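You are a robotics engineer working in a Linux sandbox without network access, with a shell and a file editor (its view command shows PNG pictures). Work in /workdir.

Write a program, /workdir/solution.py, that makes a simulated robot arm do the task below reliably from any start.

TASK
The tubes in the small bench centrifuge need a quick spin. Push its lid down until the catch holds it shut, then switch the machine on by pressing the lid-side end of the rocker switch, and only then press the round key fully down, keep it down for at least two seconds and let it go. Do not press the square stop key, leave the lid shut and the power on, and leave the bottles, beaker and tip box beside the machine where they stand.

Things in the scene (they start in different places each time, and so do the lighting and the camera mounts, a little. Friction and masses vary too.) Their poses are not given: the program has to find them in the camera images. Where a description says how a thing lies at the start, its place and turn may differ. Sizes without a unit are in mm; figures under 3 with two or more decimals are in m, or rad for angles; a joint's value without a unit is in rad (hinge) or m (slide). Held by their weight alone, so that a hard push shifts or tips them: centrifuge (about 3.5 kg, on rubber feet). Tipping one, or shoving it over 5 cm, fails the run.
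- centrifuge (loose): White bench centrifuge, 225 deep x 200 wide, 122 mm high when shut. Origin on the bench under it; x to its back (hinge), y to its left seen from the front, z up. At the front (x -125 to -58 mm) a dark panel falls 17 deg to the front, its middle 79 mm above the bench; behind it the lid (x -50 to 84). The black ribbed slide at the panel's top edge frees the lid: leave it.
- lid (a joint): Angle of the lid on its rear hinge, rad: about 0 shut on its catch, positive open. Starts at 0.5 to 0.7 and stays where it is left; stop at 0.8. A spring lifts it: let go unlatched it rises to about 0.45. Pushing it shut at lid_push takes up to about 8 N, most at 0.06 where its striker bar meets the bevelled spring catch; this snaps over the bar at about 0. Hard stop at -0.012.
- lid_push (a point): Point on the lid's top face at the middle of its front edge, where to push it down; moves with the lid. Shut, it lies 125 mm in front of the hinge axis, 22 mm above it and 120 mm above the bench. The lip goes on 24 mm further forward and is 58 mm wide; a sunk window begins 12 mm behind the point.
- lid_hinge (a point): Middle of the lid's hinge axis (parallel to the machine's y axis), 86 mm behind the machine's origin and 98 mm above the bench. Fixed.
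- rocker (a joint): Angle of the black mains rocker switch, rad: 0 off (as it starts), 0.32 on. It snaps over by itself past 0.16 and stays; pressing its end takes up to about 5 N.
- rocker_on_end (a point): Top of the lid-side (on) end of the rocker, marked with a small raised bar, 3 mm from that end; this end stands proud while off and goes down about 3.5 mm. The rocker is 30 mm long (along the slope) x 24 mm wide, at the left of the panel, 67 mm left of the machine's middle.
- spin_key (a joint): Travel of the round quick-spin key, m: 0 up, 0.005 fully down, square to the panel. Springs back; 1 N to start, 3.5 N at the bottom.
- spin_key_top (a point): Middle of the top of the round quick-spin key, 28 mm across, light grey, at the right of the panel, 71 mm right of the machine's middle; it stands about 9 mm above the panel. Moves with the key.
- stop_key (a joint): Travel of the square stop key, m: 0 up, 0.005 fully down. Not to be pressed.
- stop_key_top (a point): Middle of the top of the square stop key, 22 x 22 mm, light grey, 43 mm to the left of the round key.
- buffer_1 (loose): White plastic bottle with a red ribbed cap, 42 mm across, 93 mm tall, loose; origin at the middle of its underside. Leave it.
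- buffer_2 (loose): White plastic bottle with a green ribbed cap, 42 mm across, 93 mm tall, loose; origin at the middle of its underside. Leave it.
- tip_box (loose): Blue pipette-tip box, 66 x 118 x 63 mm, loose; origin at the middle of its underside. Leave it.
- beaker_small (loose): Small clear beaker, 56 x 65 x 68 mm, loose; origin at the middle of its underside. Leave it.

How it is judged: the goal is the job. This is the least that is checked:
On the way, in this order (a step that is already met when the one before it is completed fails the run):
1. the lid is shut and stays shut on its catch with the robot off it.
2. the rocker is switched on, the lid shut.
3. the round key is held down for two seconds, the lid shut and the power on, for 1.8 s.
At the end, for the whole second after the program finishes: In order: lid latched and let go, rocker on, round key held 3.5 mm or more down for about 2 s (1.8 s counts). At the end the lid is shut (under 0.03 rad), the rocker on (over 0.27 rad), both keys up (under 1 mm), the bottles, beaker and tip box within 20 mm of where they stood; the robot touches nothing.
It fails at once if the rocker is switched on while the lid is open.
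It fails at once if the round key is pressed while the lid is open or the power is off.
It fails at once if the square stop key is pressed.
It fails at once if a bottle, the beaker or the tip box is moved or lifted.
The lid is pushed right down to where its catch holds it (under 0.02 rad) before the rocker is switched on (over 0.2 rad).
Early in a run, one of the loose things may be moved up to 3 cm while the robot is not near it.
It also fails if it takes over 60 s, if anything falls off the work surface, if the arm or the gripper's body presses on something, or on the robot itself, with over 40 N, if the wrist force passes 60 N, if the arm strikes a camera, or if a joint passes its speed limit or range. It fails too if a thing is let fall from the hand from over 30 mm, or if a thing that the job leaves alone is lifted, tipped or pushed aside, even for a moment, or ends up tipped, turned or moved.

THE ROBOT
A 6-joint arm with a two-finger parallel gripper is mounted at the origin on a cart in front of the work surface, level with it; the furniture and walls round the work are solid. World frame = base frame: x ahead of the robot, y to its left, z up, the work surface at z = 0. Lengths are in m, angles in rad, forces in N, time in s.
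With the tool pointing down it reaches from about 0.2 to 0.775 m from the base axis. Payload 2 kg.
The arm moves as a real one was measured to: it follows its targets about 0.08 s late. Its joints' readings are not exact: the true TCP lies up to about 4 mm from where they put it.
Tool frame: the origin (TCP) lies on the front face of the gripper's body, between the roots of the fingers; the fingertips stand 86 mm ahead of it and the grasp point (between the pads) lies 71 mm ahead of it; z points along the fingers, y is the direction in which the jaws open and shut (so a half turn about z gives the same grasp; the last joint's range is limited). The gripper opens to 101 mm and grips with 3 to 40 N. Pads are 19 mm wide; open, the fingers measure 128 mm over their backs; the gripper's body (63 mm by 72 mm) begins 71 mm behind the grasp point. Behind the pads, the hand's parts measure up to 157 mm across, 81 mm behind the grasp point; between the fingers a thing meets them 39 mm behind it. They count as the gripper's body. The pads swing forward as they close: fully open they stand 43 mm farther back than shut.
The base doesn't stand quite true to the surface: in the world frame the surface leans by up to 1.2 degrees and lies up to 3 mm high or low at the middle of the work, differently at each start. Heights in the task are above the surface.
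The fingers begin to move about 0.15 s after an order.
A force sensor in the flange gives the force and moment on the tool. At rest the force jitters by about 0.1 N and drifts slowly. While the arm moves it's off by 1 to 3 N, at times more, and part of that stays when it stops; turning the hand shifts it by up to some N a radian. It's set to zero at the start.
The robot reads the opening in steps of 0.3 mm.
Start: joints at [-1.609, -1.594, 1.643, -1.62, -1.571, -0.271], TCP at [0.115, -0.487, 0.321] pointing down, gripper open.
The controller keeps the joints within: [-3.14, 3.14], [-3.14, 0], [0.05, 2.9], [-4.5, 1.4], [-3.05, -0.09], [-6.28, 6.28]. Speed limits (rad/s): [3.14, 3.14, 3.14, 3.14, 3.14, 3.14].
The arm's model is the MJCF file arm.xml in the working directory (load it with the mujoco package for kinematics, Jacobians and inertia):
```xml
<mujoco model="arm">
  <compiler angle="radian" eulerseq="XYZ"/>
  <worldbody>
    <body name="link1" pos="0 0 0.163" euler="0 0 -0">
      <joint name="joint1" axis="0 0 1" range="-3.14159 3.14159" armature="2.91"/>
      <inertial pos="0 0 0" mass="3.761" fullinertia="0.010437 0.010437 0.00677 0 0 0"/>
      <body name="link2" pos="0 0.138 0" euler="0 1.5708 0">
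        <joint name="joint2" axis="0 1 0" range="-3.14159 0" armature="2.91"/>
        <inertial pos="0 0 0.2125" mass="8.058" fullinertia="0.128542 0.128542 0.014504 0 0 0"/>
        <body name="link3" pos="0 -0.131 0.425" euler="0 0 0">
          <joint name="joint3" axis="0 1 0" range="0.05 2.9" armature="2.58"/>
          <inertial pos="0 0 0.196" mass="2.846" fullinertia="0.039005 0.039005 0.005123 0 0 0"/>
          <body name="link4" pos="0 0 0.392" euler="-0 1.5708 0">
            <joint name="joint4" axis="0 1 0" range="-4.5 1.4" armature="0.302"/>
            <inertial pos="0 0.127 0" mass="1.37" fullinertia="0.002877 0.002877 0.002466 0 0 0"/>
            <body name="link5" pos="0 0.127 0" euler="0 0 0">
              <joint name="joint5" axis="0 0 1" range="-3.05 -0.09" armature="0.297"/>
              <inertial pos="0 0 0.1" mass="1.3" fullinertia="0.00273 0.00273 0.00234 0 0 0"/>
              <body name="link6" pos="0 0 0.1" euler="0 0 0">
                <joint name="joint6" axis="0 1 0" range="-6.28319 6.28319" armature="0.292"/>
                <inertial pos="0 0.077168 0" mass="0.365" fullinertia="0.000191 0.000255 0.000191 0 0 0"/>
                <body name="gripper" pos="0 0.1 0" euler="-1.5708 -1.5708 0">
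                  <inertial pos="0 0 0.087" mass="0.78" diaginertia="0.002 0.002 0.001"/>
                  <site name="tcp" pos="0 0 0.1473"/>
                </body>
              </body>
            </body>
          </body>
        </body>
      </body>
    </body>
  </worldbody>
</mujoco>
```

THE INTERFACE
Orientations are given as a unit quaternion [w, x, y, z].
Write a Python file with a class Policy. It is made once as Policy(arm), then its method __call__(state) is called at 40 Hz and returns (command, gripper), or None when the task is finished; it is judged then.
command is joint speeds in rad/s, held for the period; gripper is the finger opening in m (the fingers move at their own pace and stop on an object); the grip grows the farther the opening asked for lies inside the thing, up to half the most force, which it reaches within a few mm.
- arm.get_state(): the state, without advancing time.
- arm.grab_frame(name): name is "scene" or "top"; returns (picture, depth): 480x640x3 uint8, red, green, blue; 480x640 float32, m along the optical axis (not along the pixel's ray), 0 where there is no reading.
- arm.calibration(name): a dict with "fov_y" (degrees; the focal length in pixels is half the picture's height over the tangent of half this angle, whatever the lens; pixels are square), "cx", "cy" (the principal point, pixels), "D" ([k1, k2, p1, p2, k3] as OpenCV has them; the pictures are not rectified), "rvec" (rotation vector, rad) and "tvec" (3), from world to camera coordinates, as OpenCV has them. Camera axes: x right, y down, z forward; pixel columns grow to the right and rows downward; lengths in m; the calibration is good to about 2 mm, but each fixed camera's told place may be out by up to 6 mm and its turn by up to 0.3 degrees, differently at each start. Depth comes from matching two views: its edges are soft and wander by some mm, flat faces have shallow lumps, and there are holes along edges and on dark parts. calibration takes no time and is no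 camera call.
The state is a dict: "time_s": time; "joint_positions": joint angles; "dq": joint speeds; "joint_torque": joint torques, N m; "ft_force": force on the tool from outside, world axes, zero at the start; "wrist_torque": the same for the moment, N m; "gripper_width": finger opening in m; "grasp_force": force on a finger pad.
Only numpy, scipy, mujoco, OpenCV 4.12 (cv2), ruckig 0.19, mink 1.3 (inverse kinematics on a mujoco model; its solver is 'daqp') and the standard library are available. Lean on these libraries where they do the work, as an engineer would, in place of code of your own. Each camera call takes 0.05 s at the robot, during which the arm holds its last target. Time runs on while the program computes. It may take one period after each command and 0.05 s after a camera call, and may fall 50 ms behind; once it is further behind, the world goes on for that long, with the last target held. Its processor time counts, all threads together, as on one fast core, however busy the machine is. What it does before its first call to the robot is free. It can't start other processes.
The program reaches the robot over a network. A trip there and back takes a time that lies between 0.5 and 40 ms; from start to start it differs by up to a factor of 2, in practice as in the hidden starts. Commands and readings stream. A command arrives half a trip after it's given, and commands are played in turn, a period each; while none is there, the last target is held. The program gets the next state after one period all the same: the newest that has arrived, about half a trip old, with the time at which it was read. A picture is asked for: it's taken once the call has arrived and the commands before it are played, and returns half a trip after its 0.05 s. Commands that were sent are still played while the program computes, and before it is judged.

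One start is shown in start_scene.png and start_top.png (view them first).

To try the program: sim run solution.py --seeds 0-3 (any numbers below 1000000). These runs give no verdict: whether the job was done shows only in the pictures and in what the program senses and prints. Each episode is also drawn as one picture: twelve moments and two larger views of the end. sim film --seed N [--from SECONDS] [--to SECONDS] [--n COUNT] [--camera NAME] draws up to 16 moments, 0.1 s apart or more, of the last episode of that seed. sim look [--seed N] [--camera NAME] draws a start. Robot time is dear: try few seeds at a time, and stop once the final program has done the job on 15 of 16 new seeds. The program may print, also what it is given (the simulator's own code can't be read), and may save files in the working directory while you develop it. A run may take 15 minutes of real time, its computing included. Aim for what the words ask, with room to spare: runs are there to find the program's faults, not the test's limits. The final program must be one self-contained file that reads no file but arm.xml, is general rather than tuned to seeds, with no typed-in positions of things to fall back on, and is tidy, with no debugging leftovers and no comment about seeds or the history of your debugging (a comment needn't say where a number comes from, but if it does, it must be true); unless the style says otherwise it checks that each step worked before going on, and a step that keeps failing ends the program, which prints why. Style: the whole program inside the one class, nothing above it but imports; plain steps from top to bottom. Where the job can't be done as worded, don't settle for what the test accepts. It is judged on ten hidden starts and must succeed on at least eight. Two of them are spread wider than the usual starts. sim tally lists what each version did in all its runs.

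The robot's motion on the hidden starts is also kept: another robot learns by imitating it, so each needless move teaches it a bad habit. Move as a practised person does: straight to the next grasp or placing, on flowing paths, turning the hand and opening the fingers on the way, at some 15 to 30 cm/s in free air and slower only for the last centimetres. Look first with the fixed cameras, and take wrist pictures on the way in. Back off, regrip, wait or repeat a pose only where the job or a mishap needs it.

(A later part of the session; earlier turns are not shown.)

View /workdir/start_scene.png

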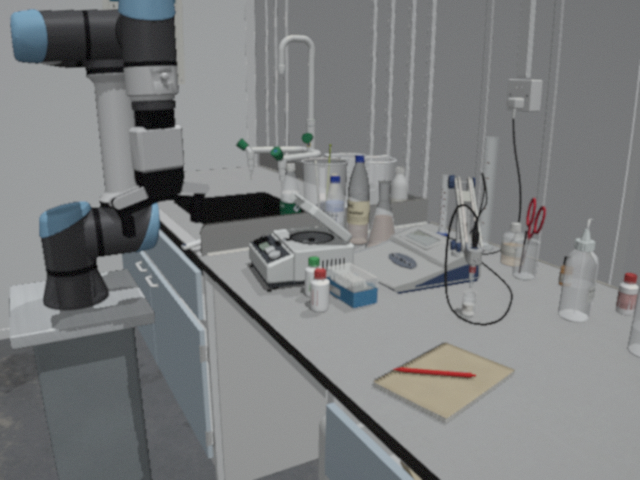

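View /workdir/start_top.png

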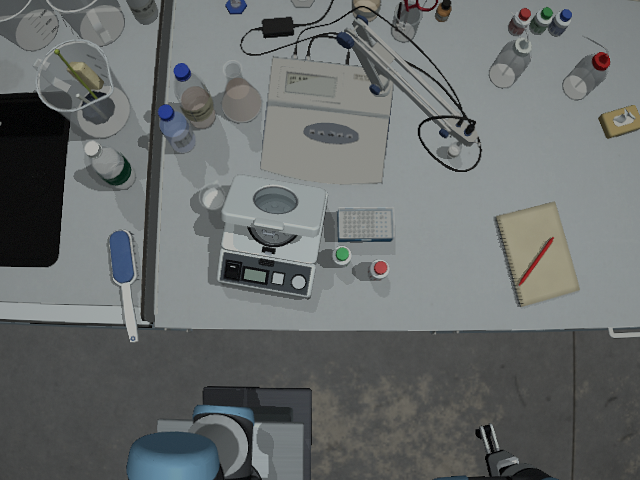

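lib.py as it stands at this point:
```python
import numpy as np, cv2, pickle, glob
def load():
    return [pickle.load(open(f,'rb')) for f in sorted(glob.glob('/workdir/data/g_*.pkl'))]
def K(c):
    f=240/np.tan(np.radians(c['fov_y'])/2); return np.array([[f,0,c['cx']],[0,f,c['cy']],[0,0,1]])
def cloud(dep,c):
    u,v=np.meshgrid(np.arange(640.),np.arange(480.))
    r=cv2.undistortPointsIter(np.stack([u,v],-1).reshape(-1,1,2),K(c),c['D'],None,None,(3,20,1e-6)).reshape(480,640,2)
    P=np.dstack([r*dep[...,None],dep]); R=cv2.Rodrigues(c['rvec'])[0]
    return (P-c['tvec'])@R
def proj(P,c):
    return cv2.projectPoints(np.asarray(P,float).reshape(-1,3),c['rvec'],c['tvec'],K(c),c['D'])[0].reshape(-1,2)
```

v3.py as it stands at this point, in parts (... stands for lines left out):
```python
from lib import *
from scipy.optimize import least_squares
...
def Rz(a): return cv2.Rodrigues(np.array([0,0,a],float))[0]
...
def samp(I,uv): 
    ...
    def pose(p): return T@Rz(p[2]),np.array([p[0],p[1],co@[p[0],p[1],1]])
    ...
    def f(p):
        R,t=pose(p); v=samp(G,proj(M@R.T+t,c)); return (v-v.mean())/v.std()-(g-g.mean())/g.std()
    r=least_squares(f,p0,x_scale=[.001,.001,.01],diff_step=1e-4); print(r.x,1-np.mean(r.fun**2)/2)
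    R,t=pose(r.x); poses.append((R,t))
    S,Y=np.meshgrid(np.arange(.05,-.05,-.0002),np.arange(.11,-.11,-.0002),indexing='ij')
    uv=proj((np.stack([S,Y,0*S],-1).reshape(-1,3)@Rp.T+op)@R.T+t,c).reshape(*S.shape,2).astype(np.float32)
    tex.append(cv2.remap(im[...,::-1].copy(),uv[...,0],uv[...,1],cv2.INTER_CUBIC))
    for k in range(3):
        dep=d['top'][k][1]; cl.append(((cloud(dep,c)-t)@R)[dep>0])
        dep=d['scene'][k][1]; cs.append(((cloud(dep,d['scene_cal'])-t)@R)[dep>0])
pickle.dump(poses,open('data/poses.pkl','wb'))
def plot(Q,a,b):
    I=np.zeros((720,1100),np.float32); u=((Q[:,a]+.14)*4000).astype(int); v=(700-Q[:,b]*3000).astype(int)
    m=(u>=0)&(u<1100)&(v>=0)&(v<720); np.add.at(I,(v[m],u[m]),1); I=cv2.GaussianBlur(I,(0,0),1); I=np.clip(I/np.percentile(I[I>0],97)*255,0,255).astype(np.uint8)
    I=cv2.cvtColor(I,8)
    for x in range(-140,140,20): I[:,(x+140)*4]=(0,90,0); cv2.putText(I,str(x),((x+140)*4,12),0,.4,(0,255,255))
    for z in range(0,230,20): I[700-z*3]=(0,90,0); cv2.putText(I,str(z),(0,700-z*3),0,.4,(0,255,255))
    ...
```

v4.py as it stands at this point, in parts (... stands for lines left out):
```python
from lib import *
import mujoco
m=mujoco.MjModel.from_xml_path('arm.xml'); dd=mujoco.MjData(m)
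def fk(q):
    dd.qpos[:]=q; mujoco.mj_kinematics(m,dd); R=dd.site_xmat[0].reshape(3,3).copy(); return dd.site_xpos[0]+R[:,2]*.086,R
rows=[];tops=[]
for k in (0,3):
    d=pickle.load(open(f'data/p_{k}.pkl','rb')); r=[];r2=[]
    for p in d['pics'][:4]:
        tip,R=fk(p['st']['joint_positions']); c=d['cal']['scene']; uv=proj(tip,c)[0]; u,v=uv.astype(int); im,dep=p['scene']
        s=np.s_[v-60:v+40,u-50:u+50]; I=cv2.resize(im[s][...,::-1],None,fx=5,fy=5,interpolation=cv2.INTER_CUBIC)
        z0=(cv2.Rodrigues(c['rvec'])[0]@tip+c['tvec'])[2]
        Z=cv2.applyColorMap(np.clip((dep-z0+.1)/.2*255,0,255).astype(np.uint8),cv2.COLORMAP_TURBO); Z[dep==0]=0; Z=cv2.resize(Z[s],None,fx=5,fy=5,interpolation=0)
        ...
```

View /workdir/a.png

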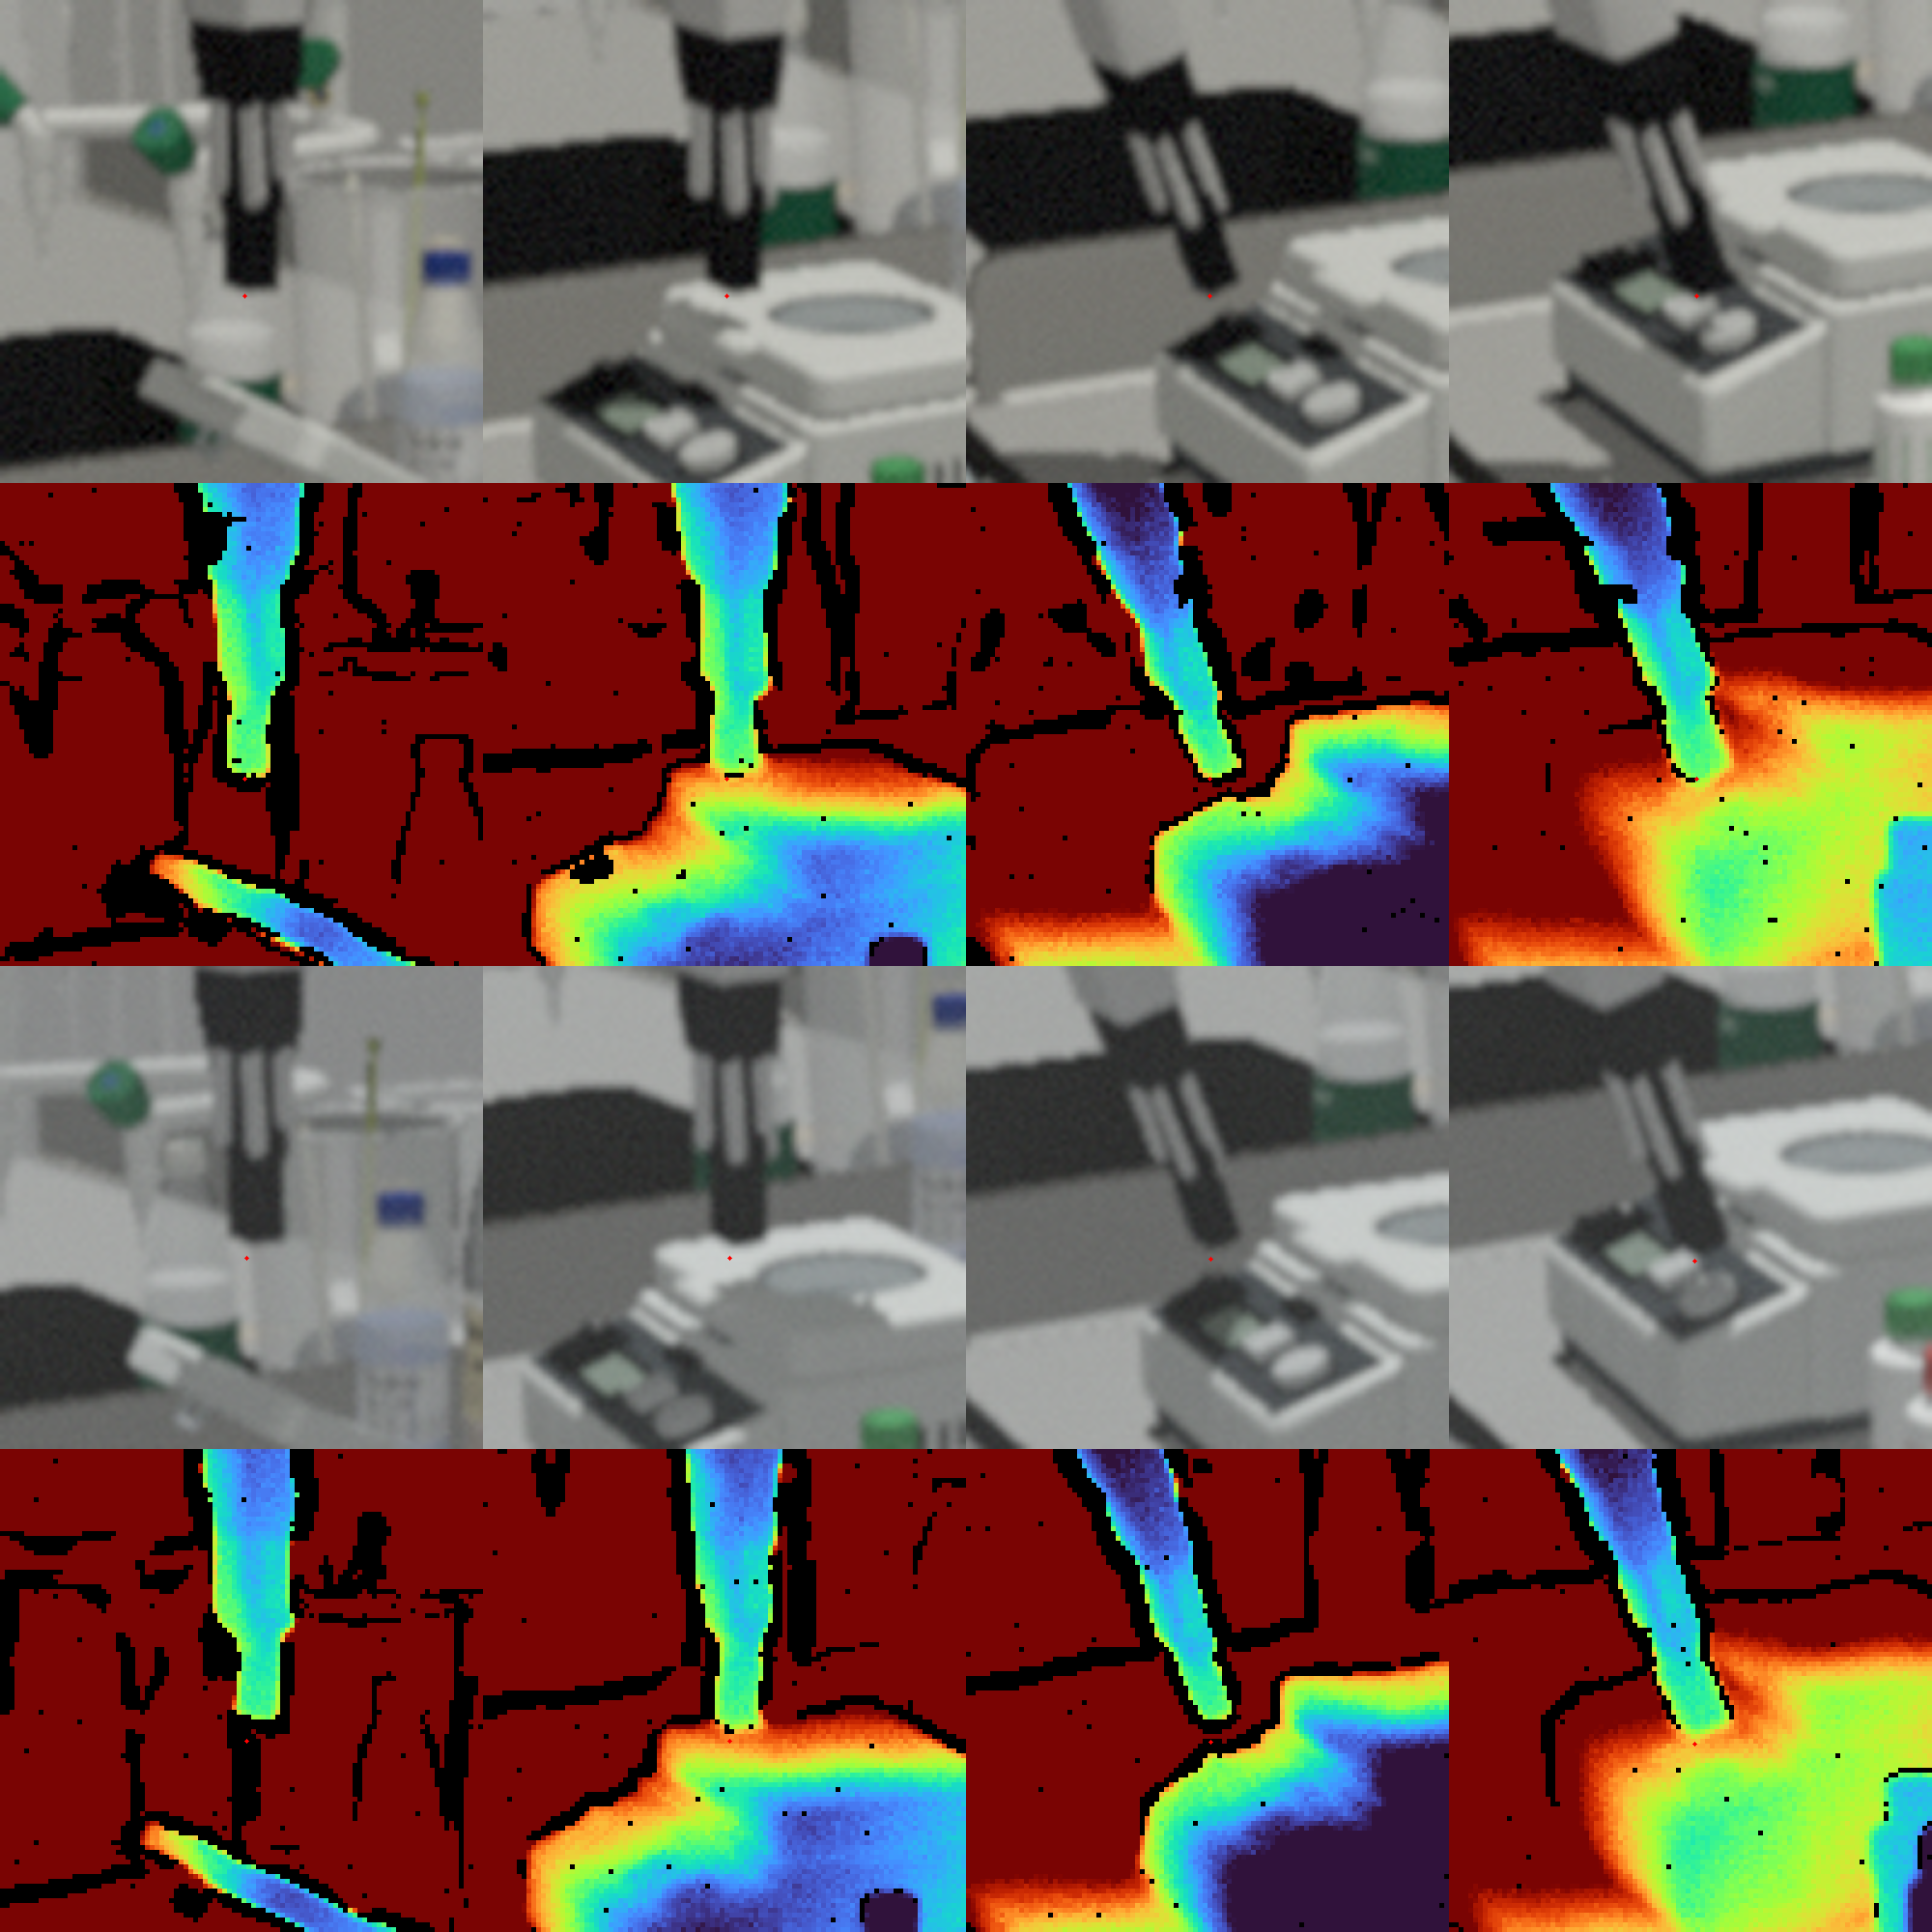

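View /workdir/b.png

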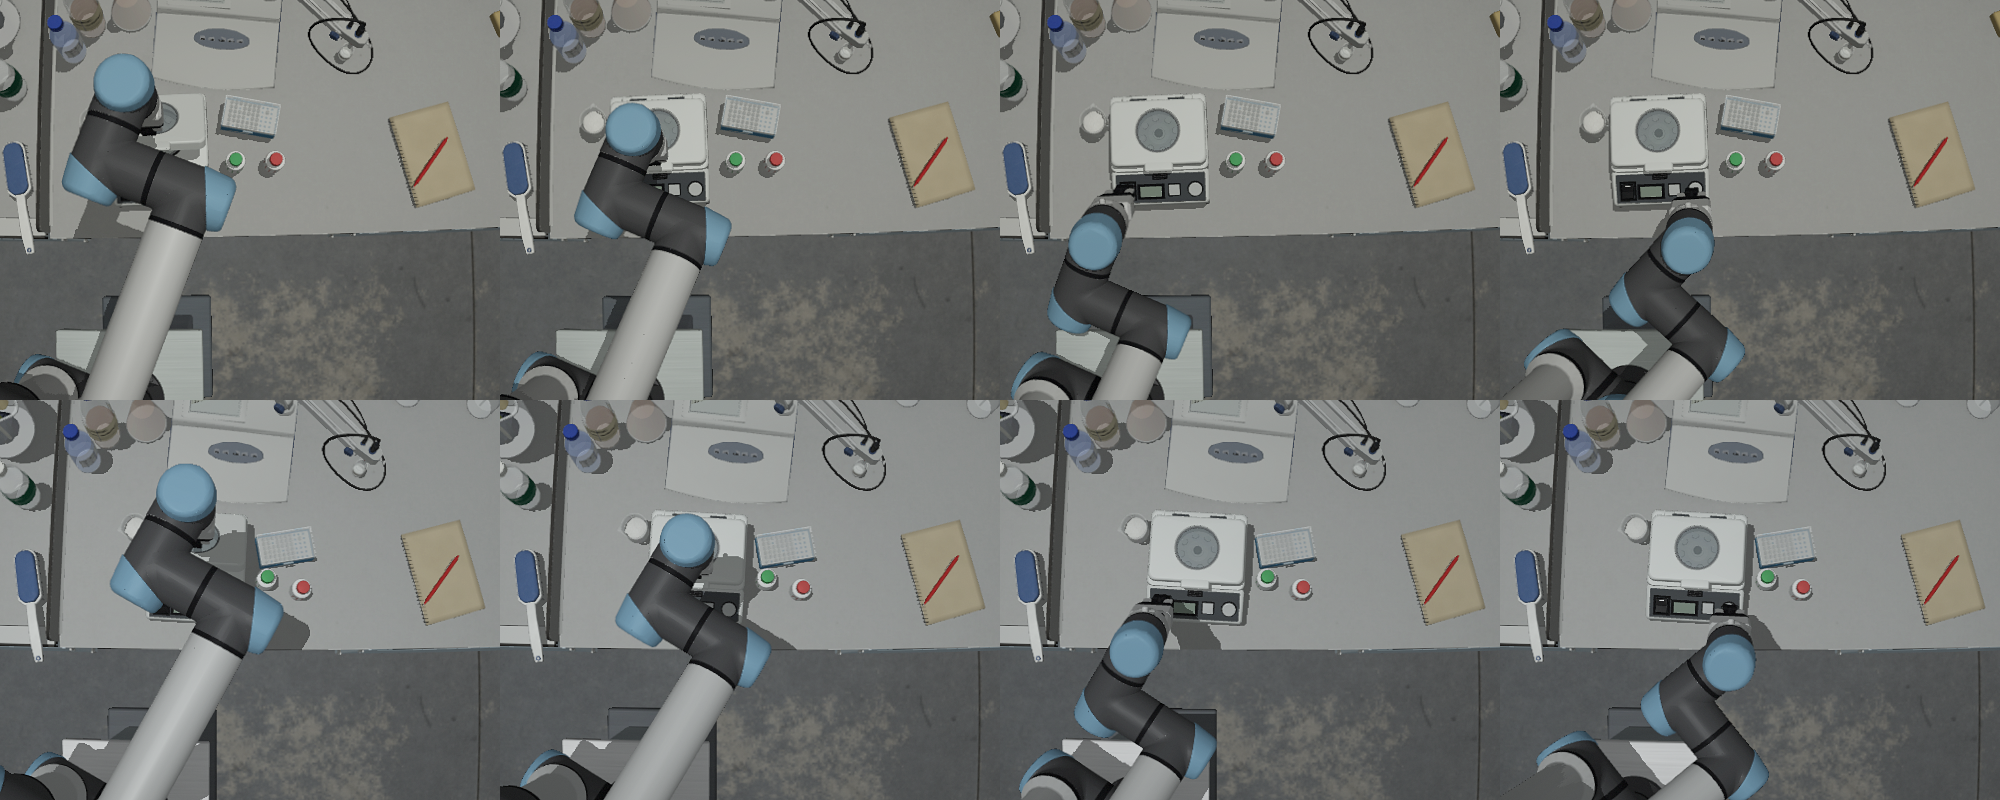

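```bash
cd /workdir; cat > solution.py <<'E'
import cv2
import mink
import mujoco
import numpy as np
import ruckig
from scipy.interpolate import CubicHermiteSpline, make_interp_spline
from scipy.optimize import least_squares
from scipy.spatial.transform import Rotation


class Policy:
    """Shut the centrifuge's lid, switch it on and hold its spin key, all with the shut fingertips.

    The top camera finds the machine. Above the lid and above the rocker the scene camera measures
    the panel against the fingertips, which cancels calibration errors and any shift of the machine.
    Every press ends on force. A pose is a pair (Rotation, position); lengths are in m.
    """

    DT = 0.025
    TRIES = 3
    TIP = np.array([0.0, 0.0, 0.086])          # fingertips, in the tool frame
    PAD = 0.0095                               # half the width of a pad
    UP = np.array([0.0, 0.0, 1.0])

    # In the machine's frame.
    HINGE = np.array([0.086, 0.0, 0.098])
    LID_PUSH = np.array([-0.125, 0.0, 0.022])  # from the hinge, lid shut
    PANEL_MIDDLE = np.array([-0.0915, 0.0, 0.079])
    PANEL_SLOPE = np.radians(17)
    PANEL_TURN = Rotation.from_euler("y", -PANEL_SLOPE)

    # In the panel's frame: up the slope, to the left, out of the face.
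    ROCKER_DOWN = np.array([0.0065, 0.067, 0.0075])
    KEY_DOWN = np.array([-0.004, -0.071, 0.004])

    def __init__(self, arm):
        model = mujoco.MjModel.from_xml_path("arm.xml")
        self.target = mink.Configuration(model)
        self.measured = mink.Configuration(model)
        self.ik_task = mink.FrameTask("tcp", "site", position_cost=1.0, orientation_cost=0.5)
        self.ik_limits = [mink.ConfigurationLimit(model),
                          mink.VelocityLimit(model, {model.joint(i).name: 2.0 for i in range(6)})]
        self.panel_marks, self.panel_greys = self.draw_panel()
        self.arm = arm
        self.state = None
        self.machine = None
        self.speed = 0.0
        self.commands = self.job()

    def __call__(self, state):
        self.state = state
        try:
            return next(self.commands, None)
        except RuntimeError as why:
            print("Stopped:", why)
            return None

    # ---------------------------------------------------------------- the job

    def job(self):
        self.target.update(self.state["joint_positions"])
        lid_angle = self.find_machine()
        yield from self.shut_lid(lid_angle)
        yield from self.switch_on()
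        yield from self.hold_spin_key()
        yield from self.withdraw()
        print("Done: lid shut, power on, spin key held and let go.")

    def shut_lid(self, angle):
        """Push the lid along its arc onto the catch; ends above the rocker, the lid seen shut."""
        lift = 0.04
        for attempt in range(self.TRIES):
            above = self.lid_point(angle) + 0.045 * self.UP
            yield from self.swing(above, self.hand(0.0), lift * self.UP, -0.06 * self.UP, 0.30, 0.04)
            self.aim(self.take_picture("scene"))

            arc = np.array([self.lid_point(a) for a in np.linspace(angle, 0.11, 30)])
            lead_in = self.curve(arc[0], -0.012 * self.UP, 0.012 * self.unit(arc[1] - arc[0]))
            unloaded = self.state["ft_force"]
            yield from self.follow(lead_in, self.hand(0.0), 0.10, 0.07)
            yield from self.follow(arc, self.hand(0.0), 0.12, 0.03)
            down = self.unit(self.lid_point(-0.012) - arc[-1])
            yield from self.press(self.lid_point(-0.012), down, 15.0 + 3.0 * attempt, 0.014, unloaded)

            picture = yield from self.go_above_rocker(0.035 * self.UP)
            angle = self.lid_angle(picture)
            if angle < 0.15:
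                return
            angle = max(angle, 0.45)
            lift = 0.16
        raise RuntimeError("the lid does not stay shut on its catch")

    def switch_on(self):
        """Press the rocker's lid-side end until it has snapped over and stands on its stop."""
        for attempt in range(self.TRIES):
            if attempt:
                yield from self.go_above_rocker(0.01 * self.panel_normal())
            out = self.panel_normal()
            bottom = self.panel_point(self.ROCKER_DOWN)
            unloaded = self.state["ft_force"]
            lead_in = self.curve(bottom + 0.009 * out, -0.005 * out, -0.005 * out)
            yield from self.follow(lead_in, self.tip(self.target)[0], 0.06, 0.02)
            depths, forces = yield from self.press(bottom, -out, 10.0, 0.006, unloaded)
            snap = np.max(np.maximum.accumulate(forces) - forces)
            if forces[-1] > 10.0 and snap > 1.5 and abs(depths[-1]) < 0.005:
                self.machine = (self.machine[0], self.machine[1] - depths[-1] * out)
                return
        yield from self.withdraw()
        raise RuntimeError("the rocker was not felt to snap over")

    def hold_spin_key(self):
        """Press the round key onto its stop and keep it there for over two seconds."""
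        out = self.panel_normal()
        bottom = self.panel_point(self.KEY_DOWN)
        for _ in range(self.TRIES):
            yield from self.swing(bottom + 0.011 * out, self.hand(self.PANEL_SLOPE),
                                  0.035 * out, -0.035 * out, 0.20, 0.025)
            unloaded = self.state["ft_force"]
            depths, forces = yield from self.press(bottom, -out, 7.0, 0.006, unloaded)
            held = forces[-1] > 7.0 and abs(depths[-1]) < 0.003
            until = self.state["time_s"] + 2.25
            while held and self.state["time_s"] < until:
                yield np.zeros(6), 0.0
                held = (self.state["ft_force"] - unloaded) @ out > 5.0
            if held:
                return
        yield from self.withdraw()
        raise RuntimeError("the spin key was not felt to stay on its stop")

    def go_above_rocker(self, lift):
        """The hand leans less than the panel, so the pads cannot block the rocker's rising end."""
        out = self.panel_normal()
        above = self.panel_point(self.ROCKER_DOWN) + 0.024 * out
        yield from self.swing(above, self.hand(self.PANEL_SLOPE - 0.16), lift, -0.04 * out, 0.18, 0.02)
        picture = self.take_picture("scene")
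        self.aim(picture)
        return picture

    def withdraw(self):
        turn, place = self.tip(self.target)
        yield from self.follow(np.linspace(place, place + 0.05 * self.panel_normal()), turn, 0.15, 0.0)

    # ---------------------------------------------------------------- places on the machine

    def machine_point(self, local):
        return self.machine[0].apply(local) + self.machine[1]

    def panel_point(self, local):
        return self.machine_point(self.PANEL_TURN.apply(local) + self.PANEL_MIDDLE)

    def panel_normal(self):
        return (self.machine[0] * self.PANEL_TURN).apply(self.UP)

    def lid_point(self, angle):
        """Where the upright fingertips stand when their front edge rides on the lid without sliding."""
        half_pad = np.array([self.PAD, 0.0, 0.0])
        edge = Rotation.from_euler("y", angle).apply(self.LID_PUSH - half_pad - [0.002, 0.0, 0.0])
        return self.machine_point(self.HINGE + edge + half_pad)

    def hand(self, lean):
        """Fingers down and leaning to the machine's back, the jaws across the machine."""
        return self.machine[0] * Rotation.from_euler("YX", [-lean, np.pi])

    # ---------------------------------------------------------------- moving

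    def tip(self, configuration):
        tcp = configuration.get_transform_frame_to_world("tcp", "site")
        turn = Rotation.from_matrix(tcp.rotation().as_matrix())
        return turn, tcp.translation() + turn.apply(self.TIP)

    def measured_tip(self):
        self.measured.update(self.state["joint_positions"])
        return self.tip(self.measured)

    def step(self, turn, place):
        """The command that brings the fingertips' target to this pose in one period."""
        self.ik_task.set_target(mink.SE3.from_rotation_and_translation(
            mink.SO3.from_matrix(turn.as_matrix()), place - turn.apply(self.TIP)))
        speeds = mink.solve_ik(self.target, [self.ik_task], self.DT, "daqp", 1e-6, limits=self.ik_limits)
        self.target.integrate_inplace(speeds, self.DT)
        return speeds, 0.0

    def curve(self, end, leave, arrive):
        """Points of a cubic Bezier curve from the fingertips to end, given its two handles."""
        ends = [self.tip(self.target)[1], end]
        return CubicHermiteSpline([0, 1], ends, [3 * leave, 3 * arrive])(np.linspace(0, 1, 200))

    def swing(self, end, turn, leave, arrive, top_speed, end_speed):
        self.speed = 0.0
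        yield from self.follow(self.curve(end, leave, arrive), turn, top_speed, end_speed)

    def follow(self, points, turn, top_speed, end_speed):
        """Run along the points with limited jerk, turning the hand on the way."""
        lengths = np.r_[0.0, np.cumsum(np.linalg.norm(np.diff(points, axis=0), axis=1))]
        path = make_interp_spline(lengths, points)
        plan, timing = ruckig.InputParameter(1), ruckig.Trajectory(1)
        plan.current_position, plan.current_velocity = [0.0], [self.speed]
        plan.target_position, plan.target_velocity = [lengths[-1]], [end_speed]
        plan.max_velocity, plan.max_acceleration, plan.max_jerk = [top_speed], [0.6], [5.0]
        ruckig.Ruckig(1).calculate(plan, timing)
        first = self.tip(self.target)[0]
        twist = (turn * first.inv()).as_rotvec()
        for time in np.linspace(0, timing.duration, round(timing.duration / self.DT) + 1)[1:]:
            along = timing.at_time(time)[0][0]
            share = along / lengths[-1]
            yield self.step(Rotation.from_rotvec(twist * share ** 2 * (3 - 2 * share)) * first, path(along))
        self.speed = end_speed

    def press(self, bottom, direction, stop_force, creep, unloaded):
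        """Push on, slowing to creep near bottom, until stop_force is felt or bottom is well passed.

        Returns the depths past bottom and the forces that were met on the way.
        """
        turn, place = self.tip(self.target)
        depths, forces = [], []
        while True:
            depths.append((self.measured_tip()[1] - bottom) @ direction)
            forces.append((unloaded - self.state["ft_force"]) @ direction)
            ahead = (bottom - place) @ direction
            if forces[-1] > stop_force or ahead < -0.018:
                self.speed = 0.0
                return np.array(depths), np.array(forces)
            self.speed = np.clip(4.0 * (ahead - 0.001), creep, max(self.speed, creep))
            place = place + direction * self.speed * self.DT
            yield self.step(turn, place)

    # ---------------------------------------------------------------- seeing

    def find_machine(self):
        """Find the machine with the top camera; returns the angle of its lid."""
        for _ in range(self.TRIES):
            picture = self.take_picture("top")
            self.machine = self.search_panel(picture)
            self.machine, score = self.fit_panel(picture, self.grid((-0.115, -0.065), (-0.09, 0.09), 0.08), 3)
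            if score > 0.6:
                return np.clip(self.lid_angle(picture), 0.45, 0.8)
        raise RuntimeError("the centrifuge's panel was not found in the top picture")

    def search_panel(self, picture):
        """Rough pose of the machine: the best match of the panel anywhere in reach on the bench."""
        cloud = self.cloud(picture, 6)
        bench = cloud[(np.hypot(*cloud[:, :2].T) < 0.8) & (cloud[:, 0] > 0.3)]
        plane = np.zeros(3)
        for band in (0.02, 0.008, 0.005):
            rows = np.c_[bench[:, :2], np.ones(len(bench))]
            near = abs(rows @ plane - bench[:, 2]) < band
            plane = np.linalg.lstsq(rows[near], bench[near, 2], rcond=None)[0]
        lean = Rotation.from_rotvec([plane[1], -plane[0], 0.0])

        cell = 0.004
        x, y = np.mgrid[0.2:0.8:cell, -0.6:0.6:cell]
        level = np.stack([x, y, plane[0] * x + plane[1] * y + plane[2] + self.PANEL_MIDDLE[2]], -1)
        plan_view = self.sample(cv2.blur(picture["grey"], (2, 2)), self.project(picture, level)[0])
        pattern = cv2.resize(self.panel_greys, (48, 16), interpolation=cv2.INTER_AREA)
        best = (-1.0, 0.0, None)
        for yaw in np.arange(-60.0, 61.0, 5.0):
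            warp = cv2.getRotationMatrix2D((x.shape[1] / 2, x.shape[0] / 2), -yaw, 1.0)
            scores = cv2.matchTemplate(cv2.warpAffine(plan_view, warp, x.shape[::-1]), pattern, cv2.TM_CCOEFF_NORMED)
            _, score, _, (column, row) = cv2.minMaxLoc(scores)
            if score > best[0]:
                best = (score, yaw, cv2.invertAffineTransform(warp) @ [column + 23.5, row + 7.5, 1.0])
        middle = self.sample(level.astype(np.float32), best[2][None])[0]
        turn = lean * Rotation.from_euler("z", best[1], degrees=True)
        return turn, middle - turn.apply(self.PANEL_MIDDLE)

    def aim(self, picture):
        """Place the machine by where the scene camera sees it against the fingertips."""
        wall = self.grid((-0.05, 0.08), -0.1, (0.055, 0.085))
        (turn, place), panel_score = self.fit_panel(picture, wall, 14)
        tip_error, tip_score = self.fit_fingertips(picture)
        if panel_score > 0.5 and tip_score > 0.6:
            self.machine = (turn, place - tip_error)

    def fit_panel(self, picture, face, reach):
        pass
E
echo
```

```bash
cd /workdir; python - <<'E'
s=open('solution.py').read()
s=s[:s.index("    def aim(self, picture):")]
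s=s.replace("self.machine, score = self.fit_panel(picture, self.grid((-0.115, -0.065), (-0.09, 0.09), 0.08), 3)",
"self.machine, score = self.fit_panel(picture, self.panel_point(self.panel_marks.reshape(-1, 3)), 3)")
s=s.replace("self.panel_marks, self.panel_greys = self.draw_panel()","self.panel_pattern, self.panel_marks, self.panel_greys = self.draw_panel()")
s=s.replace("cv2.resize(self.panel_greys,","cv2.resize(self.panel_pattern,")
s+='''    def aim(self, picture):
        """Place the machine by where the scene camera sees it against the fingertips, if both show."""
        x, z = np.mgrid[-0.05:0.08:0.004, 0.05:0.085:0.004]
        right_wall = self.machine_point(np.c_[x.ravel(), np.full(x.size, -0.1), z.ravel()])
        (turn, place), panel_score = self.fit_panel(picture, right_wall, 14)
        tip_error, tip_score = self.fit_fingertips(picture)
        if panel_score > 0.5 and tip_score > 0.6:
            self.machine = (turn, place - tip_error)

    def fit_panel(self, picture, face, reach):
        """The machine's pose as this picture has it, and the quality of the match."""
        marks = self.panel_point(self.panel_marks.reshape(-1, 3)).reshape(self.panel_marks.shape)
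        shift, yaw, score = self.fit(picture, marks, self.panel_greys, face, reach, True)
        middle = marks.mean((0, 1))
        return (yaw * self.machine[0], yaw.apply(self.machine[1] - middle) + middle + shift), score

    def fit_fingertips(self, picture):
        """How far the black fingertips appear from where the joints put them, and the match's quality."""
        turn, tip = picture["tip"]
        back = -turn.apply(self.UP)
        side = self.unit(np.cross(back, tip - picture["eye"]))
        nearer = np.cross(back, side)
        across, along = (m.reshape(-1, 1) for m in np.mgrid[-0.0195:0.02:0.0015, -0.007:0.022:0.0015])
        marks = tip + across * side + along * back
        greys = np.clip(np.maximum(abs(across) - 0.0125, -0.001 - along) / 0.002, -1, 1)
        face = marks[((abs(across) < 0.005) & (along > 0.006)).ravel()] + 0.01 * nearer
        shift, _, score = self.fit(picture, marks[None], greys.T, face, 6, False)
        return shift, score

    def fit(self, picture, marks, greys, face, reach, may_turn):
        """Move marks of known greys onto the picture, and the points of a face onto its depth.

        Marks come in strips that are compared one by one, so that a shadow does little harm.
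        The search covers reach pixels each way. Returns the shift, the yaw and the correlation.
        """
        middle = marks.mean((0, 1))
        distance = self.project(picture, middle)[1]
        sight = (middle - picture["eye"]) / distance
        per_pixel = picture["R"][:2] * distance / picture["K"][0, 0]

        def depth_shift(shift):
            pixels, expected = self.project(picture, face + shift)
            seen = self.sample(picture["depth"], pixels, cv2.INTER_NEAREST)
            gaps = (seen - expected)[(seen > 0) & (abs(seen - expected) < 0.06)]
            if len(gaps) < 10:
                return shift
            unhidden = gaps > np.percentile(gaps, 80) - 0.008
            return shift + np.median(gaps[unhidden]) * sight

        def misfit(change):
            yaw = Rotation.from_euler("z", 0.02 * change[2] if may_turn else 0.0).as_matrix()
            moved = (marks - middle) @ yaw.T + middle + shift + change[:2] @ per_pixel
            seen = self.sample(picture["grey"], self.project(picture, moved)[0])
            return (self.standardize(seen) - self.standardize(greys)).ravel()

        steps = np.mgrid[-reach:reach + 1, -reach:reach + 1].reshape(2, -1).T
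        few = self.project(picture, marks[:, ::3])[0].astype(np.float32)
        seen = self.sample(picture["grey"], few + steps[:, None, None].astype(np.float32))
        scores = (self.standardize(seen) * self.standardize(greys[:, ::3])).mean((1, 2))
        shift = depth_shift(steps[scores.argmax()] @ per_pixel)

        def slopes(change):
            return np.transpose([misfit(change + h) - misfit(change - h) for h in 0.5 * np.eye(3)])

        best = least_squares(misfit, np.zeros(3), slopes, max_nfev=5)
        yaw = Rotation.from_euler("z", 0.02 * best.x[2])
        return depth_shift(shift + best.x[:2] @ per_pixel), yaw, 1 - np.mean(best.fun ** 2) / 2

    def lid_angle(self, picture):
        """The lid's angle, from the depth points that lie on its front half either side of the hand."""
        points = self.machine[0].inv().apply(self.cloud(picture, 2, self.machine_point(self.HINGE))
                                             - self.machine_point(self.HINGE))
        radius = np.hypot(points[:, 0], points[:, 2])
        angles = np.arctan2(points[:, 2], -points[:, 0]) - np.arctan2(self.LID_PUSH[2], radius)
        on_lid = ((abs(abs(points[:, 1]) - 0.07) < 0.025) & (abs(radius - 0.095) < 0.03)
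                  & (angles > -0.1) & (angles < 0.9))
        if on_lid.sum() < 10:
            raise RuntimeError("the lid cannot be seen")
        return np.median(angles[on_lid])

    def draw_panel(self):
        """The panel as a picture at 1 mm per pixel, and as four strips of marks with their greys."""
        up, left = np.mgrid[-31.5:32, -95.5:96]

        def box(mid_up, mid_left, length, width):
            return (abs(up - mid_up) < length / 2) & (abs(left - mid_left) < width / 2)

        grey, height = np.full(up.shape, 175, np.float32), np.zeros(up.shape)
        from_key = np.hypot(up + 4, left + 71)
        for part, part_grey, part_height in (
                (box(0, 0, 60, 184), 70, 0),                               # dark plate
                (box(24, 0, 12, 32), 30, 3),                               # slide
                (box(-4, 67, 40, 34), 20, 4),                              # rocker
                (box(-6, 20, 31, 55), 20, 1), (box(-6, 20, 23, 45), 125, 1),   # display
                (box(-4, -28, 27, 27), 30, 1), (box(-4, -28, 22, 22), 170, 9),  # stop key
                (from_key < 17, 30, 1), (from_key < 14, 170, 9)):          # spin key
            grey[part], height[part] = part_grey, part_height
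        marks = np.stack([up, left, height], -1)[::2, ::2] / 1000
        greys = cv2.GaussianBlur(grey, (0, 0), 1.2)[::2, ::2]
        return grey, marks.transpose(1, 0, 2).reshape(4, -1, 3), greys.T.reshape(4, -1)

    # ---------------------------------------------------------------- cameras and small helpers

    def take_picture(self, camera):
        colour, depth = self.arm.grab_frame(camera)
        self.state = self.arm.get_state()
        lens = self.arm.calibration(camera)
        focal = depth.shape[0] / 2 / np.tan(np.radians(lens["fov_y"]) / 2)
        turn = Rotation.from_rotvec(lens["rvec"]).as_matrix()
        grey = cv2.cvtColor(colour, cv2.COLOR_RGB2GRAY).astype(np.float32)
        return {"grey": cv2.GaussianBlur(grey, (0, 0), 0.6), "depth": depth, "tip": self.measured_tip(),
                "K": np.array([[focal, 0, lens["cx"]], [0, focal, lens["cy"]], [0, 0, 1]]),
                "D": np.asarray(lens["D"], float), "R": turn, "eye": -turn.T @ lens["tvec"]}

    @staticmethod
    def project(picture, points):
        """Pixels and depths of world points."""
        local = (points - picture["eye"]) @ picture["R"].T
        pixels = cv2.projectPoints(local.reshape(-1, 3), np.zeros(3), np.zeros(3), picture["K"], picture["D"])[0]
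        return pixels.reshape(*local.shape[:-1], 2), local[..., 2]

    def cloud(self, picture, stride, around=None):
        """World points of every stride-th depth reading, of all or of those around a point."""
        rows, columns = np.nonzero(picture["depth"][::stride, ::stride])
        pixels = stride * np.c_[columns, rows]
        if around is not None:
            pixels = pixels[abs(pixels - self.project(picture, around)[0]).max(1) < 100]
        rays = cv2.undistortPoints(pixels[:, None].astype(float), picture["K"], picture["D"])[:, 0]
        depth = picture["depth"][pixels[:, 1], pixels[:, 0], None]
        return (np.c_[rays, np.ones(len(rays))] * depth) @ picture["R"] + picture["eye"]

    @staticmethod
    def sample(image, pixels, method=cv2.INTER_LINEAR):
        table = pixels.astype(np.float32).reshape(-1, pixels.shape[-2], 2)
        return cv2.remap(image, table, None, method).reshape(pixels.shape[:-1] + image.shape[2:])

    @staticmethod
    def standardize(values):
        return (values - values.mean(-1, keepdims=True)) / (values.std(-1, keepdims=True) + 1e-3)

    @staticmethod
    def unit(vector):
        return vector / np.linalg.norm(vector)
'''
open('solution.py','w').write(s)
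E
cat > off.py <<'E'
from lib import *
import time, solution
from scipy.spatial.transform import Rotation as Ro
np.set_printoptions(precision=1,suppress=True,linewidth=200)
class Arm:
    def grab_frame(s,n): return s.fr[n]
    def calibration(s,n): return s.cal[n]
    def get_state(s): return s.st
D=load(); poses=pickle.load(open('data/poses.pkl','rb'))
def wall(p):
    x, z = np.mgrid[-0.05:0.08:0.004, 0.05:0.085:0.004]
    return p.machine_point(np.c_[x.ravel(), np.full(x.size, -0.1), z.ravel()])
def diff(p,m): 
    return (m[0].apply(p.PANEL_MIDDLE)+m[1]-p.machine_point(p.PANEL_MIDDLE))*1e3, round(np.degrees((m[0]*p.machine[0].inv()).as_rotvec()[2]),1)
for k,d in enumerate(D):
    a=Arm(); a.fr={n:d[n][0] for n in('top','scene')}; a.cal={n:d[n+'_cal'] for n in a.fr}; a.st=d['st']
    p=solution.Policy(a); t=time.process_time(); ang=p.find_machine(); t=time.process_time()-t
    print(k,'top',diff(p,(Ro.from_matrix(poses[k][0]),poses[k][1])),round(ang,3),round(t,3))
    pic=p.take_picture('scene'); m,sc=p.fit_panel(pic,wall(p),14); print('   scene',diff(p,m),round(sc,2),round(p.lid_angle(pic),2))
    if k in(0,3):
        e=pickle.load(open(f'data/p_{k}.pkl','rb'))
        for q in e['pics'][:3]:
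            a.fr=q;a.st=q['st']; t=time.process_time(); pic=p.take_picture('scene'); m,sc=p.fit_panel(pic,wall(p),14); f,fs=p.fit_fingertips(pic); la=p.lid_angle(pic)
            print('      ',diff(p,m),round(sc,2),'tip',f*1e3,round(fs,2),'net',diff(p,m)[0]-f*1e3,round(la,2),round(time.process_time()-t,3))
E
OMP_NUM_THREADS=1 python off.py
```

```text
Traceback (most recent call last):
  File "/workdir/off.py", line 17, in <module>
    p=solution.Policy(a); t=time.process_time(); ang=p.find_machine(); t=time.process_time()-t
                                                     ~~~~~~~~~~~~~~^^
  File "/workdir/solution.py", line 237, in find_machine
    raise RuntimeError("the centrifuge's panel was not found in the top picture")
RuntimeError: the centrifuge's panel was not found in the top picture
```

```bash
cd /workdir; cat > t.py <<'E'
exec(open('off.py').read().split('for k,d')[0])
for k,d in enumerate(D):
    a=Arm(); a.fr={n:d[n][0] for n in('top','scene')}; a.cal={n:d[n+'_cal'] for n in a.fr}; a.st=d['st']
    p=solution.Policy(a); pic=p.take_picture('top'); p.machine=p.search_panel(pic); print(diff(p,(Ro.from_matrix(poses[k][0]),poses[k][1])))
    m,s=p.fit_panel(pic, p.panel_point(p.panel_marks.reshape(-1, 3)), 3); print(diff(p,m),s)
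E
python t.py; wc -l solution.py
```

```text
(array([447.8, -72.8,  77.9]), np.float64(56.3))
(array([-7.1,  2. , -0.9]), np.float64(-1.9)) 0.14916974
(array([ 423.8, -235.1,   73.7]), np.float64(44.9))
(array([-7.1, -6.4, -1.2]), np.float64(0.6)) 0.2726121
(array([ 443.2, -152. ,   80.2]), np.float64(54.4))
(array([-4.4, 11.1, -0.5]), np.float64(-0.1)) 0.26201504
(array([ 442.8, -127.2,   84.3]), np.float64(51.9))
(array([-4.2, -4.1, -0.7]), np.float64(-0.2)) 0.33562642
(array([ 451.9, -108.2,   78.6]), np.float64(48.6))
(array([-7.6, -5.9, -1.1]), np.float64(-0.4)) 0.31454158
(array([1. , 2.5, 0.7]), np.float64(1.1))
(array([0.8, 2.2, 0.4]), np.float64(1.1)) 0.9654541
(array([450.2, -80.4,  78.7]), np.float64(31.6))
(array([-2.4,  2.8, -0.4]), np.float64(-0.3)) 0.26931792
(array([460.2, -48.6,  80.2]), np.float64(38.0))
(array([-5.2, -4.4, -0.8]), np.float64(1.3)) 0.24953717
408 solution.py
```

```bash
cd /workdir; python - <<'E'
s=open('solution.py').read()
s=s.replace("np.mgrid[0.2:0.8:cell, -0.6:0.6:cell]","np.mgrid[0.0:1.0:cell, -0.5:0.5:cell]")
s=s.replace("self.project(picture, level)[0])\n","self.project(picture, level)[0]).astype(np.uint8)\n")
s=s.replace("interpolation=cv2.INTER_AREA)","interpolation=cv2.INTER_AREA).astype(np.uint8)")
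open('solution.py','w').write(s)
E
OMP_NUM_THREADS=1 python off.py
```

```text
0 top (array([ 0.2,  0.3, -0.4]), np.float64(-0.0)) 0.561 0.081
   scene (array([ 5.6, -6.7,  2.9]), np.float64(0.5)) 0.69 0.44
       (array([ 6.1, -6.7,  3. ]), np.float64(-0.2)) 0.68 tip [ 2.9 -3.8  6.8] 0.94 net [ 3.2 -2.9 -3.7] 0.46 0.058
       (array([ 6.5, -6.5,  2.3]), np.float64(0.1)) 0.68 tip [ 2.2 -5.3  6.1] 0.81 net [ 4.2 -1.2 -3.8] 0.05 0.051
       (array([ 5.2, -7.1,  3.1]), np.float64(0.9)) 0.69 tip [ 2.5 -5.8  6. ] 0.95 net [ 2.7 -1.3 -2.9] 0.05 0.046
1 top (array([0.1, 0.3, 0.9]), np.float64(0.0)) 0.723 0.086
   scene (array([-0.7,  9.8, -3.2]), np.float64(0.4)) 0.73 0.54
2 top (array([0.1, 0.2, 1.1]), np.float64(0.0)) 0.619 0.083
   scene (array([-9. ,  0.8,  2.2]), np.float64(0.2)) 0.7 0.45
3 top (array([0.1, 0.2, 0.6]), np.float64(0.0)) 0.538 0.091
   scene (array([-3.3, -4.9,  6. ]), np.float64(0.3)) 0.68 0.41
       (array([-3. , -5.1,  5.6]), np.float64(0.2)) 0.69 tip [ 1.5 -9.7 11.7] 0.92 net [-4.5  4.6 -6.1] 0.4 0.05
       (array([-3.7, -4.9,  6.2]), np.float64(0.0)) 0.69 tip [ 2.6 -7.6 12.9] 0.81 net [-6.2  2.6 -6.7] 0.09 0.042
       (array([-2.4, -4.2,  4.9]), np.float64(0.2)) 0.62 tip [ 4.5 -3.3  9.5] 0.95 net [-6.8 -0.9 -4.6] 0.08 0.041
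4 top (array([0.2, 0.2, 0.3]), np.float64(0.0)) 0.699 0.073
   scene (array([-1.6, -1.2,  5.7]), np.float64(0.8)) 0.7 0.63
5 top (array([0.2, 0.3, 0.3]), np.float64(0.0)) 0.533 0.086
   scene (array([-0.9,  5.5,  2.6]), np.float64(0.2)) 0.72 0.45
6 top (array([0.2, 0.1, 0.6]), np.float64(0.0)) 0.566 0.088
   scene (array([-1.6, -0.6,  0.7]), np.float64(0.9)) 0.69 0.55
7 top (array([0.1, 0.1, 0.7]), np.float64(0.1)) 0.543 0.095
   scene (array([-2.3, -0.3,  1.2]), np.float64(-0.1)) 0.69 0.53
```

```bash
cd /workdir; python - <<'E'
s=open('solution.py').read()
s=s.replace("[::2, ::2]","[::2, ::3]")
s=s.replace('''            self.aim(self.take_picture("scene"))
''','''            self.look_and_aim()
''')
s=s.replace('''            picture = yield from self.go_above_rocker(0.035 * self.UP)
            angle = self.lid_angle(picture)
            if angle < 0.15:
                return
            angle = max(angle, 0.45)
            lift = 0.16
''','''            yield from self.go_above_rocker(0.035 * self.UP)
            angle = self.lid_angle(*self.look_and_aim())
            if angle < 0.2:
                return
            angle = np.clip(angle + 0.1, 0.5, 0.8)     # seen from the side, an open lid reads low
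            lift = 0.16
''')
s=s.replace('''self.go_above_rocker(0.01 * self.panel_normal())
''','''self.go_above_rocker(0.01 * self.panel_normal())
                self.look_and_aim()
''')
s=s.replace('''        picture = self.take_picture("scene")
        self.aim(picture)
        return picture
''','')
s=s.replace('''    def aim(self, picture):
        """Place the machine by where the scene camera sees it against the fingertips, if both show."""
''','''    def look_and_aim(self):
        """Place the machine by where the scene camera sees it against the fingertips, if both show.

        Returns the picture and the machine's pose as that picture has it.
        """
        picture = self.take_picture("scene")
''')
s=s.replace('''        (turn, place), panel_score = self.fit_panel(picture, right_wall, 14)
        tip_error, tip_score = self.fit_fingertips(picture)
        if panel_score > 0.5 and tip_score > 0.6:
            self.machine = (turn, place - tip_error)
''','''        seen, panel_score = self.fit_panel(picture, right_wall, 14)
        if panel_score < 0.5:
            return picture, self.machine
        tip_error, tip_score = self.fit_fingertips(picture)
        if tip_score > 0.6:
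            self.machine = (seen[0], seen[1] - tip_error)
        return picture, seen
''')
s=s.replace("self.lid_angle(picture), 0.45","self.lid_angle(picture, self.machine), 0.45")
s=s.replace('''    def lid_angle(self, picture):''','''    def lid_angle(self, picture, machine):''')
s=s.replace('''        points = self.machine[0].inv().apply(self.cloud(picture, 2, self.machine_point(self.HINGE))
                                             - self.machine_point(self.HINGE))
''','''        turn, place = machine
        points = turn.inv().apply(self.cloud(picture, 2, place) - place) - self.HINGE
''')
s=s.replace("self.LID_PUSH[2], radius","0.024, radius")
s=s.replace("-0.001 - along) / 0.002","0.002 - along) / 0.002").replace("-0.007:0.022:0.0015","-0.005:0.024:0.0015").replace("along > 0.006","along > 0.008")
open('solution.py','w').write(s)
E
cat > wrap.txt <<'E'

import pickle as _pk, time as _tm
_Base = Policy
class Policy(_Base):
    def __init__(s, arm):
        s.L=[]; s.P=[]; s.PR=[]; s.m0=None; np.set_printoptions(precision=1,suppress=True); super().__init__(arm)
    def __call__(s, st):
        r=super().__call__(st)
        s.L.append((st['time_s'],st['joint_positions'],st['ft_force'],None if r is None else r[0]))
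        if r is None:
            _pk.dump(dict(L=s.L,P=s.P,PR=s.PR),open('/workdir/data/r_%.4f_%.4f.pkl'%tuple(s.m0[1][:2]),'wb'))
        return r
    def take_picture(s,n):
        p=super().take_picture(n); s.P.append((p,s.machine)); return p
    def find_machine(s):
        a=super().find_machine(); s.m0=s.machine; print('TOP',s.machine[1]*1e3,'yaw %.1f lid %.2f'%(np.degrees(s.machine[0].as_rotvec()[2]),a)); return a
    def fit_panel(s,*a):
        r=super().fit_panel(*a); s.ps=r[1]; return r
    def fit_fingertips(s,*a):
        r=super().fit_fingertips(*a); s.ts=r; return r
    def look_and_aim(s):
        t=_tm.process_time(); r=super().look_and_aim(); t=_tm.process_time()-t
        print('AIM t=%.2f'%s.state['time_s'],s.m0[0].inv().apply(s.machine_point(s.PANEL_MIDDLE)-s.m0[1])*1e3-s.PANEL_MIDDLE*1e3,'dyaw %.1f panel %.2f tip %.2f lid %.2f cpu %.3f'%(np.degrees((s.machine[0]*s.m0[0].inv()).as_rotvec()[2]),s.ps,s.ts[1],s.lid_angle(*r),t),s.ts[0]*1e3); return r
    def press(s,*a):
        d,f=yield from super().press(*a); s.PR.append((d,f))
        print('PRESS t=%.2f depth %.1f F %.1f snap %.1f'%(s.state['time_s'],d[-1]*1e3,f[-1],np.max(np.maximum.accumulate(f)-f))); return d,f
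E
cat solution.py wrap.txt > dbg.py; sim run dbg.py --seeds 0-3
```

```text
seed 0: ran (14.54 s, 0.09 s of it while the program computed)
  peaks (forces smoothed over 0.04 s; joint_speed as a share of its limit): {'wrist_N': 17.42, 'joint_speed': 0.22}
  printed:
    TOP [ 534.  -131.8    4.7] yaw -3.1 lid 0.52
    AIM t=2.59 [-4.2  6.1 -5.9] dyaw 0.1 panel 0.69 tip 0.96 lid 0.39 cpu 0.027 [  1.1 -10.7  11. ]
    PRESS t=4.87 depth 2.1 F 15.4 snap 5.3
    AIM t=5.94 [-10.   -7.8  -0.9] dyaw 0.7 panel 0.59 tip 0.96 lid 0.01 cpu 0.031 [6.8 1.6 6.7]
    PRESS t=7.89 depth 3.4 F 10.6 snap 5.6
    PRESS t=10.29 depth 1.2 F 8.5 snap 0.5
    Done: lid shut, power on, spin key held and let go.
seed 1: ran (13.78 s, 0.08 s of it while the program computed)
  peaks (forces smoothed over 0.04 s; joint_speed as a share of its limit): {'wrist_N': 18.14, 'joint_speed': 0.23}
  printed:
    TOP [538.1 -71.2  -1.9] yaw 1.4 lid 0.54
    AIM t=2.73 [ 5.4 -0.  -3.2] dyaw -0.1 panel 0.68 tip 0.96 lid 0.40 cpu 0.030 [ 0.9 -6.4  6.1]
    PRESS t=5.01 depth 1.9 F 15.4 snap 4.3
    AIM t=6.08 [ 2.7 -1.7 -0.7] dyaw 1.0 panel 0.69 tip 0.96 lid 0.01 cpu 0.034 [ 2.5 -5.4  3.8]
    PRESS t=7.36 depth -0.0 F 10.5 snap 5.5
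    PRESS t=9.53 depth -0.2 F 9.0 snap 0.5
    Done: lid shut, power on, spin key held and let go.
seed 2: ran (13.68 s, 0.08 s of it while the program computed)
  peaks (forces smoothed over 0.04 s; joint_speed as a share of its limit): {'wrist_N': 18.19, 'joint_speed': 0.21}
  printed:
    TOP [ 534.8 -160.3    0.7] yaw -5.6 lid 0.60
    AIM t=2.53 [-5.2  1.6 -4.8] dyaw 0.1 panel 0.70 tip 0.96 lid 0.50 cpu 0.029 [-3.6 -0.7  6.6]
    PRESS t=4.93 depth 2.6 F 15.6 snap 4.8
    AIM t=6.01 [-6.1  1.4 -3.9] dyaw -0.6 panel 0.58 tip 0.95 lid 0.01 cpu 0.032 [-2.7 -1.3  5. ]
    PRESS t=7.11 depth -1.2 F 12.0 snap 6.3
    PRESS t=9.43 depth 0.8 F 8.5 snap 0.8
    Done: lid shut, power on, spin key held and let go.
seed 3: ran (13.44 s, 0.09 s of it while the program computed)
  peaks (forces smoothed over 0.04 s; joint_speed as a share of its limit): {'wrist_N': 17.25, 'joint_speed': 0.22}
  printed:
    TOP [ 516.5 -243.7   -4.2] yaw -5.1 lid 0.70
    AIM t=2.37 [ 1.3 10.6 -3.9] dyaw -1.6 panel 0.63 tip 0.96 lid 0.54 cpu 0.033 [-1.7 -0.4  0.2]
    PRESS t=4.82 depth 1.3 F 15.6 snap 4.6
    AIM t=5.89 [-1.4 12.6 -2.3] dyaw 0.9 panel 0.72 tip 0.88 lid 0.04 cpu 0.029 [ 1.   0.7 -2.6]
    PRESS t=6.89 depth -1.8 F 10.7 snap 5.2
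    PRESS t=9.19 depth 0.6 F 7.7 snap 0.7
    Done: lid shut, power on, spin key held and let go.
seed 0 drawn, picture: /workdir/pics/film_14_0.png
seed 1 drawn, picture: /workdir/pics/film_14_1.png
seed 2 drawn, picture: /workdir/pics/film_14_2.png
seed 3 drawn, picture: /workdir/pics/film_14_3.png
4 run
```

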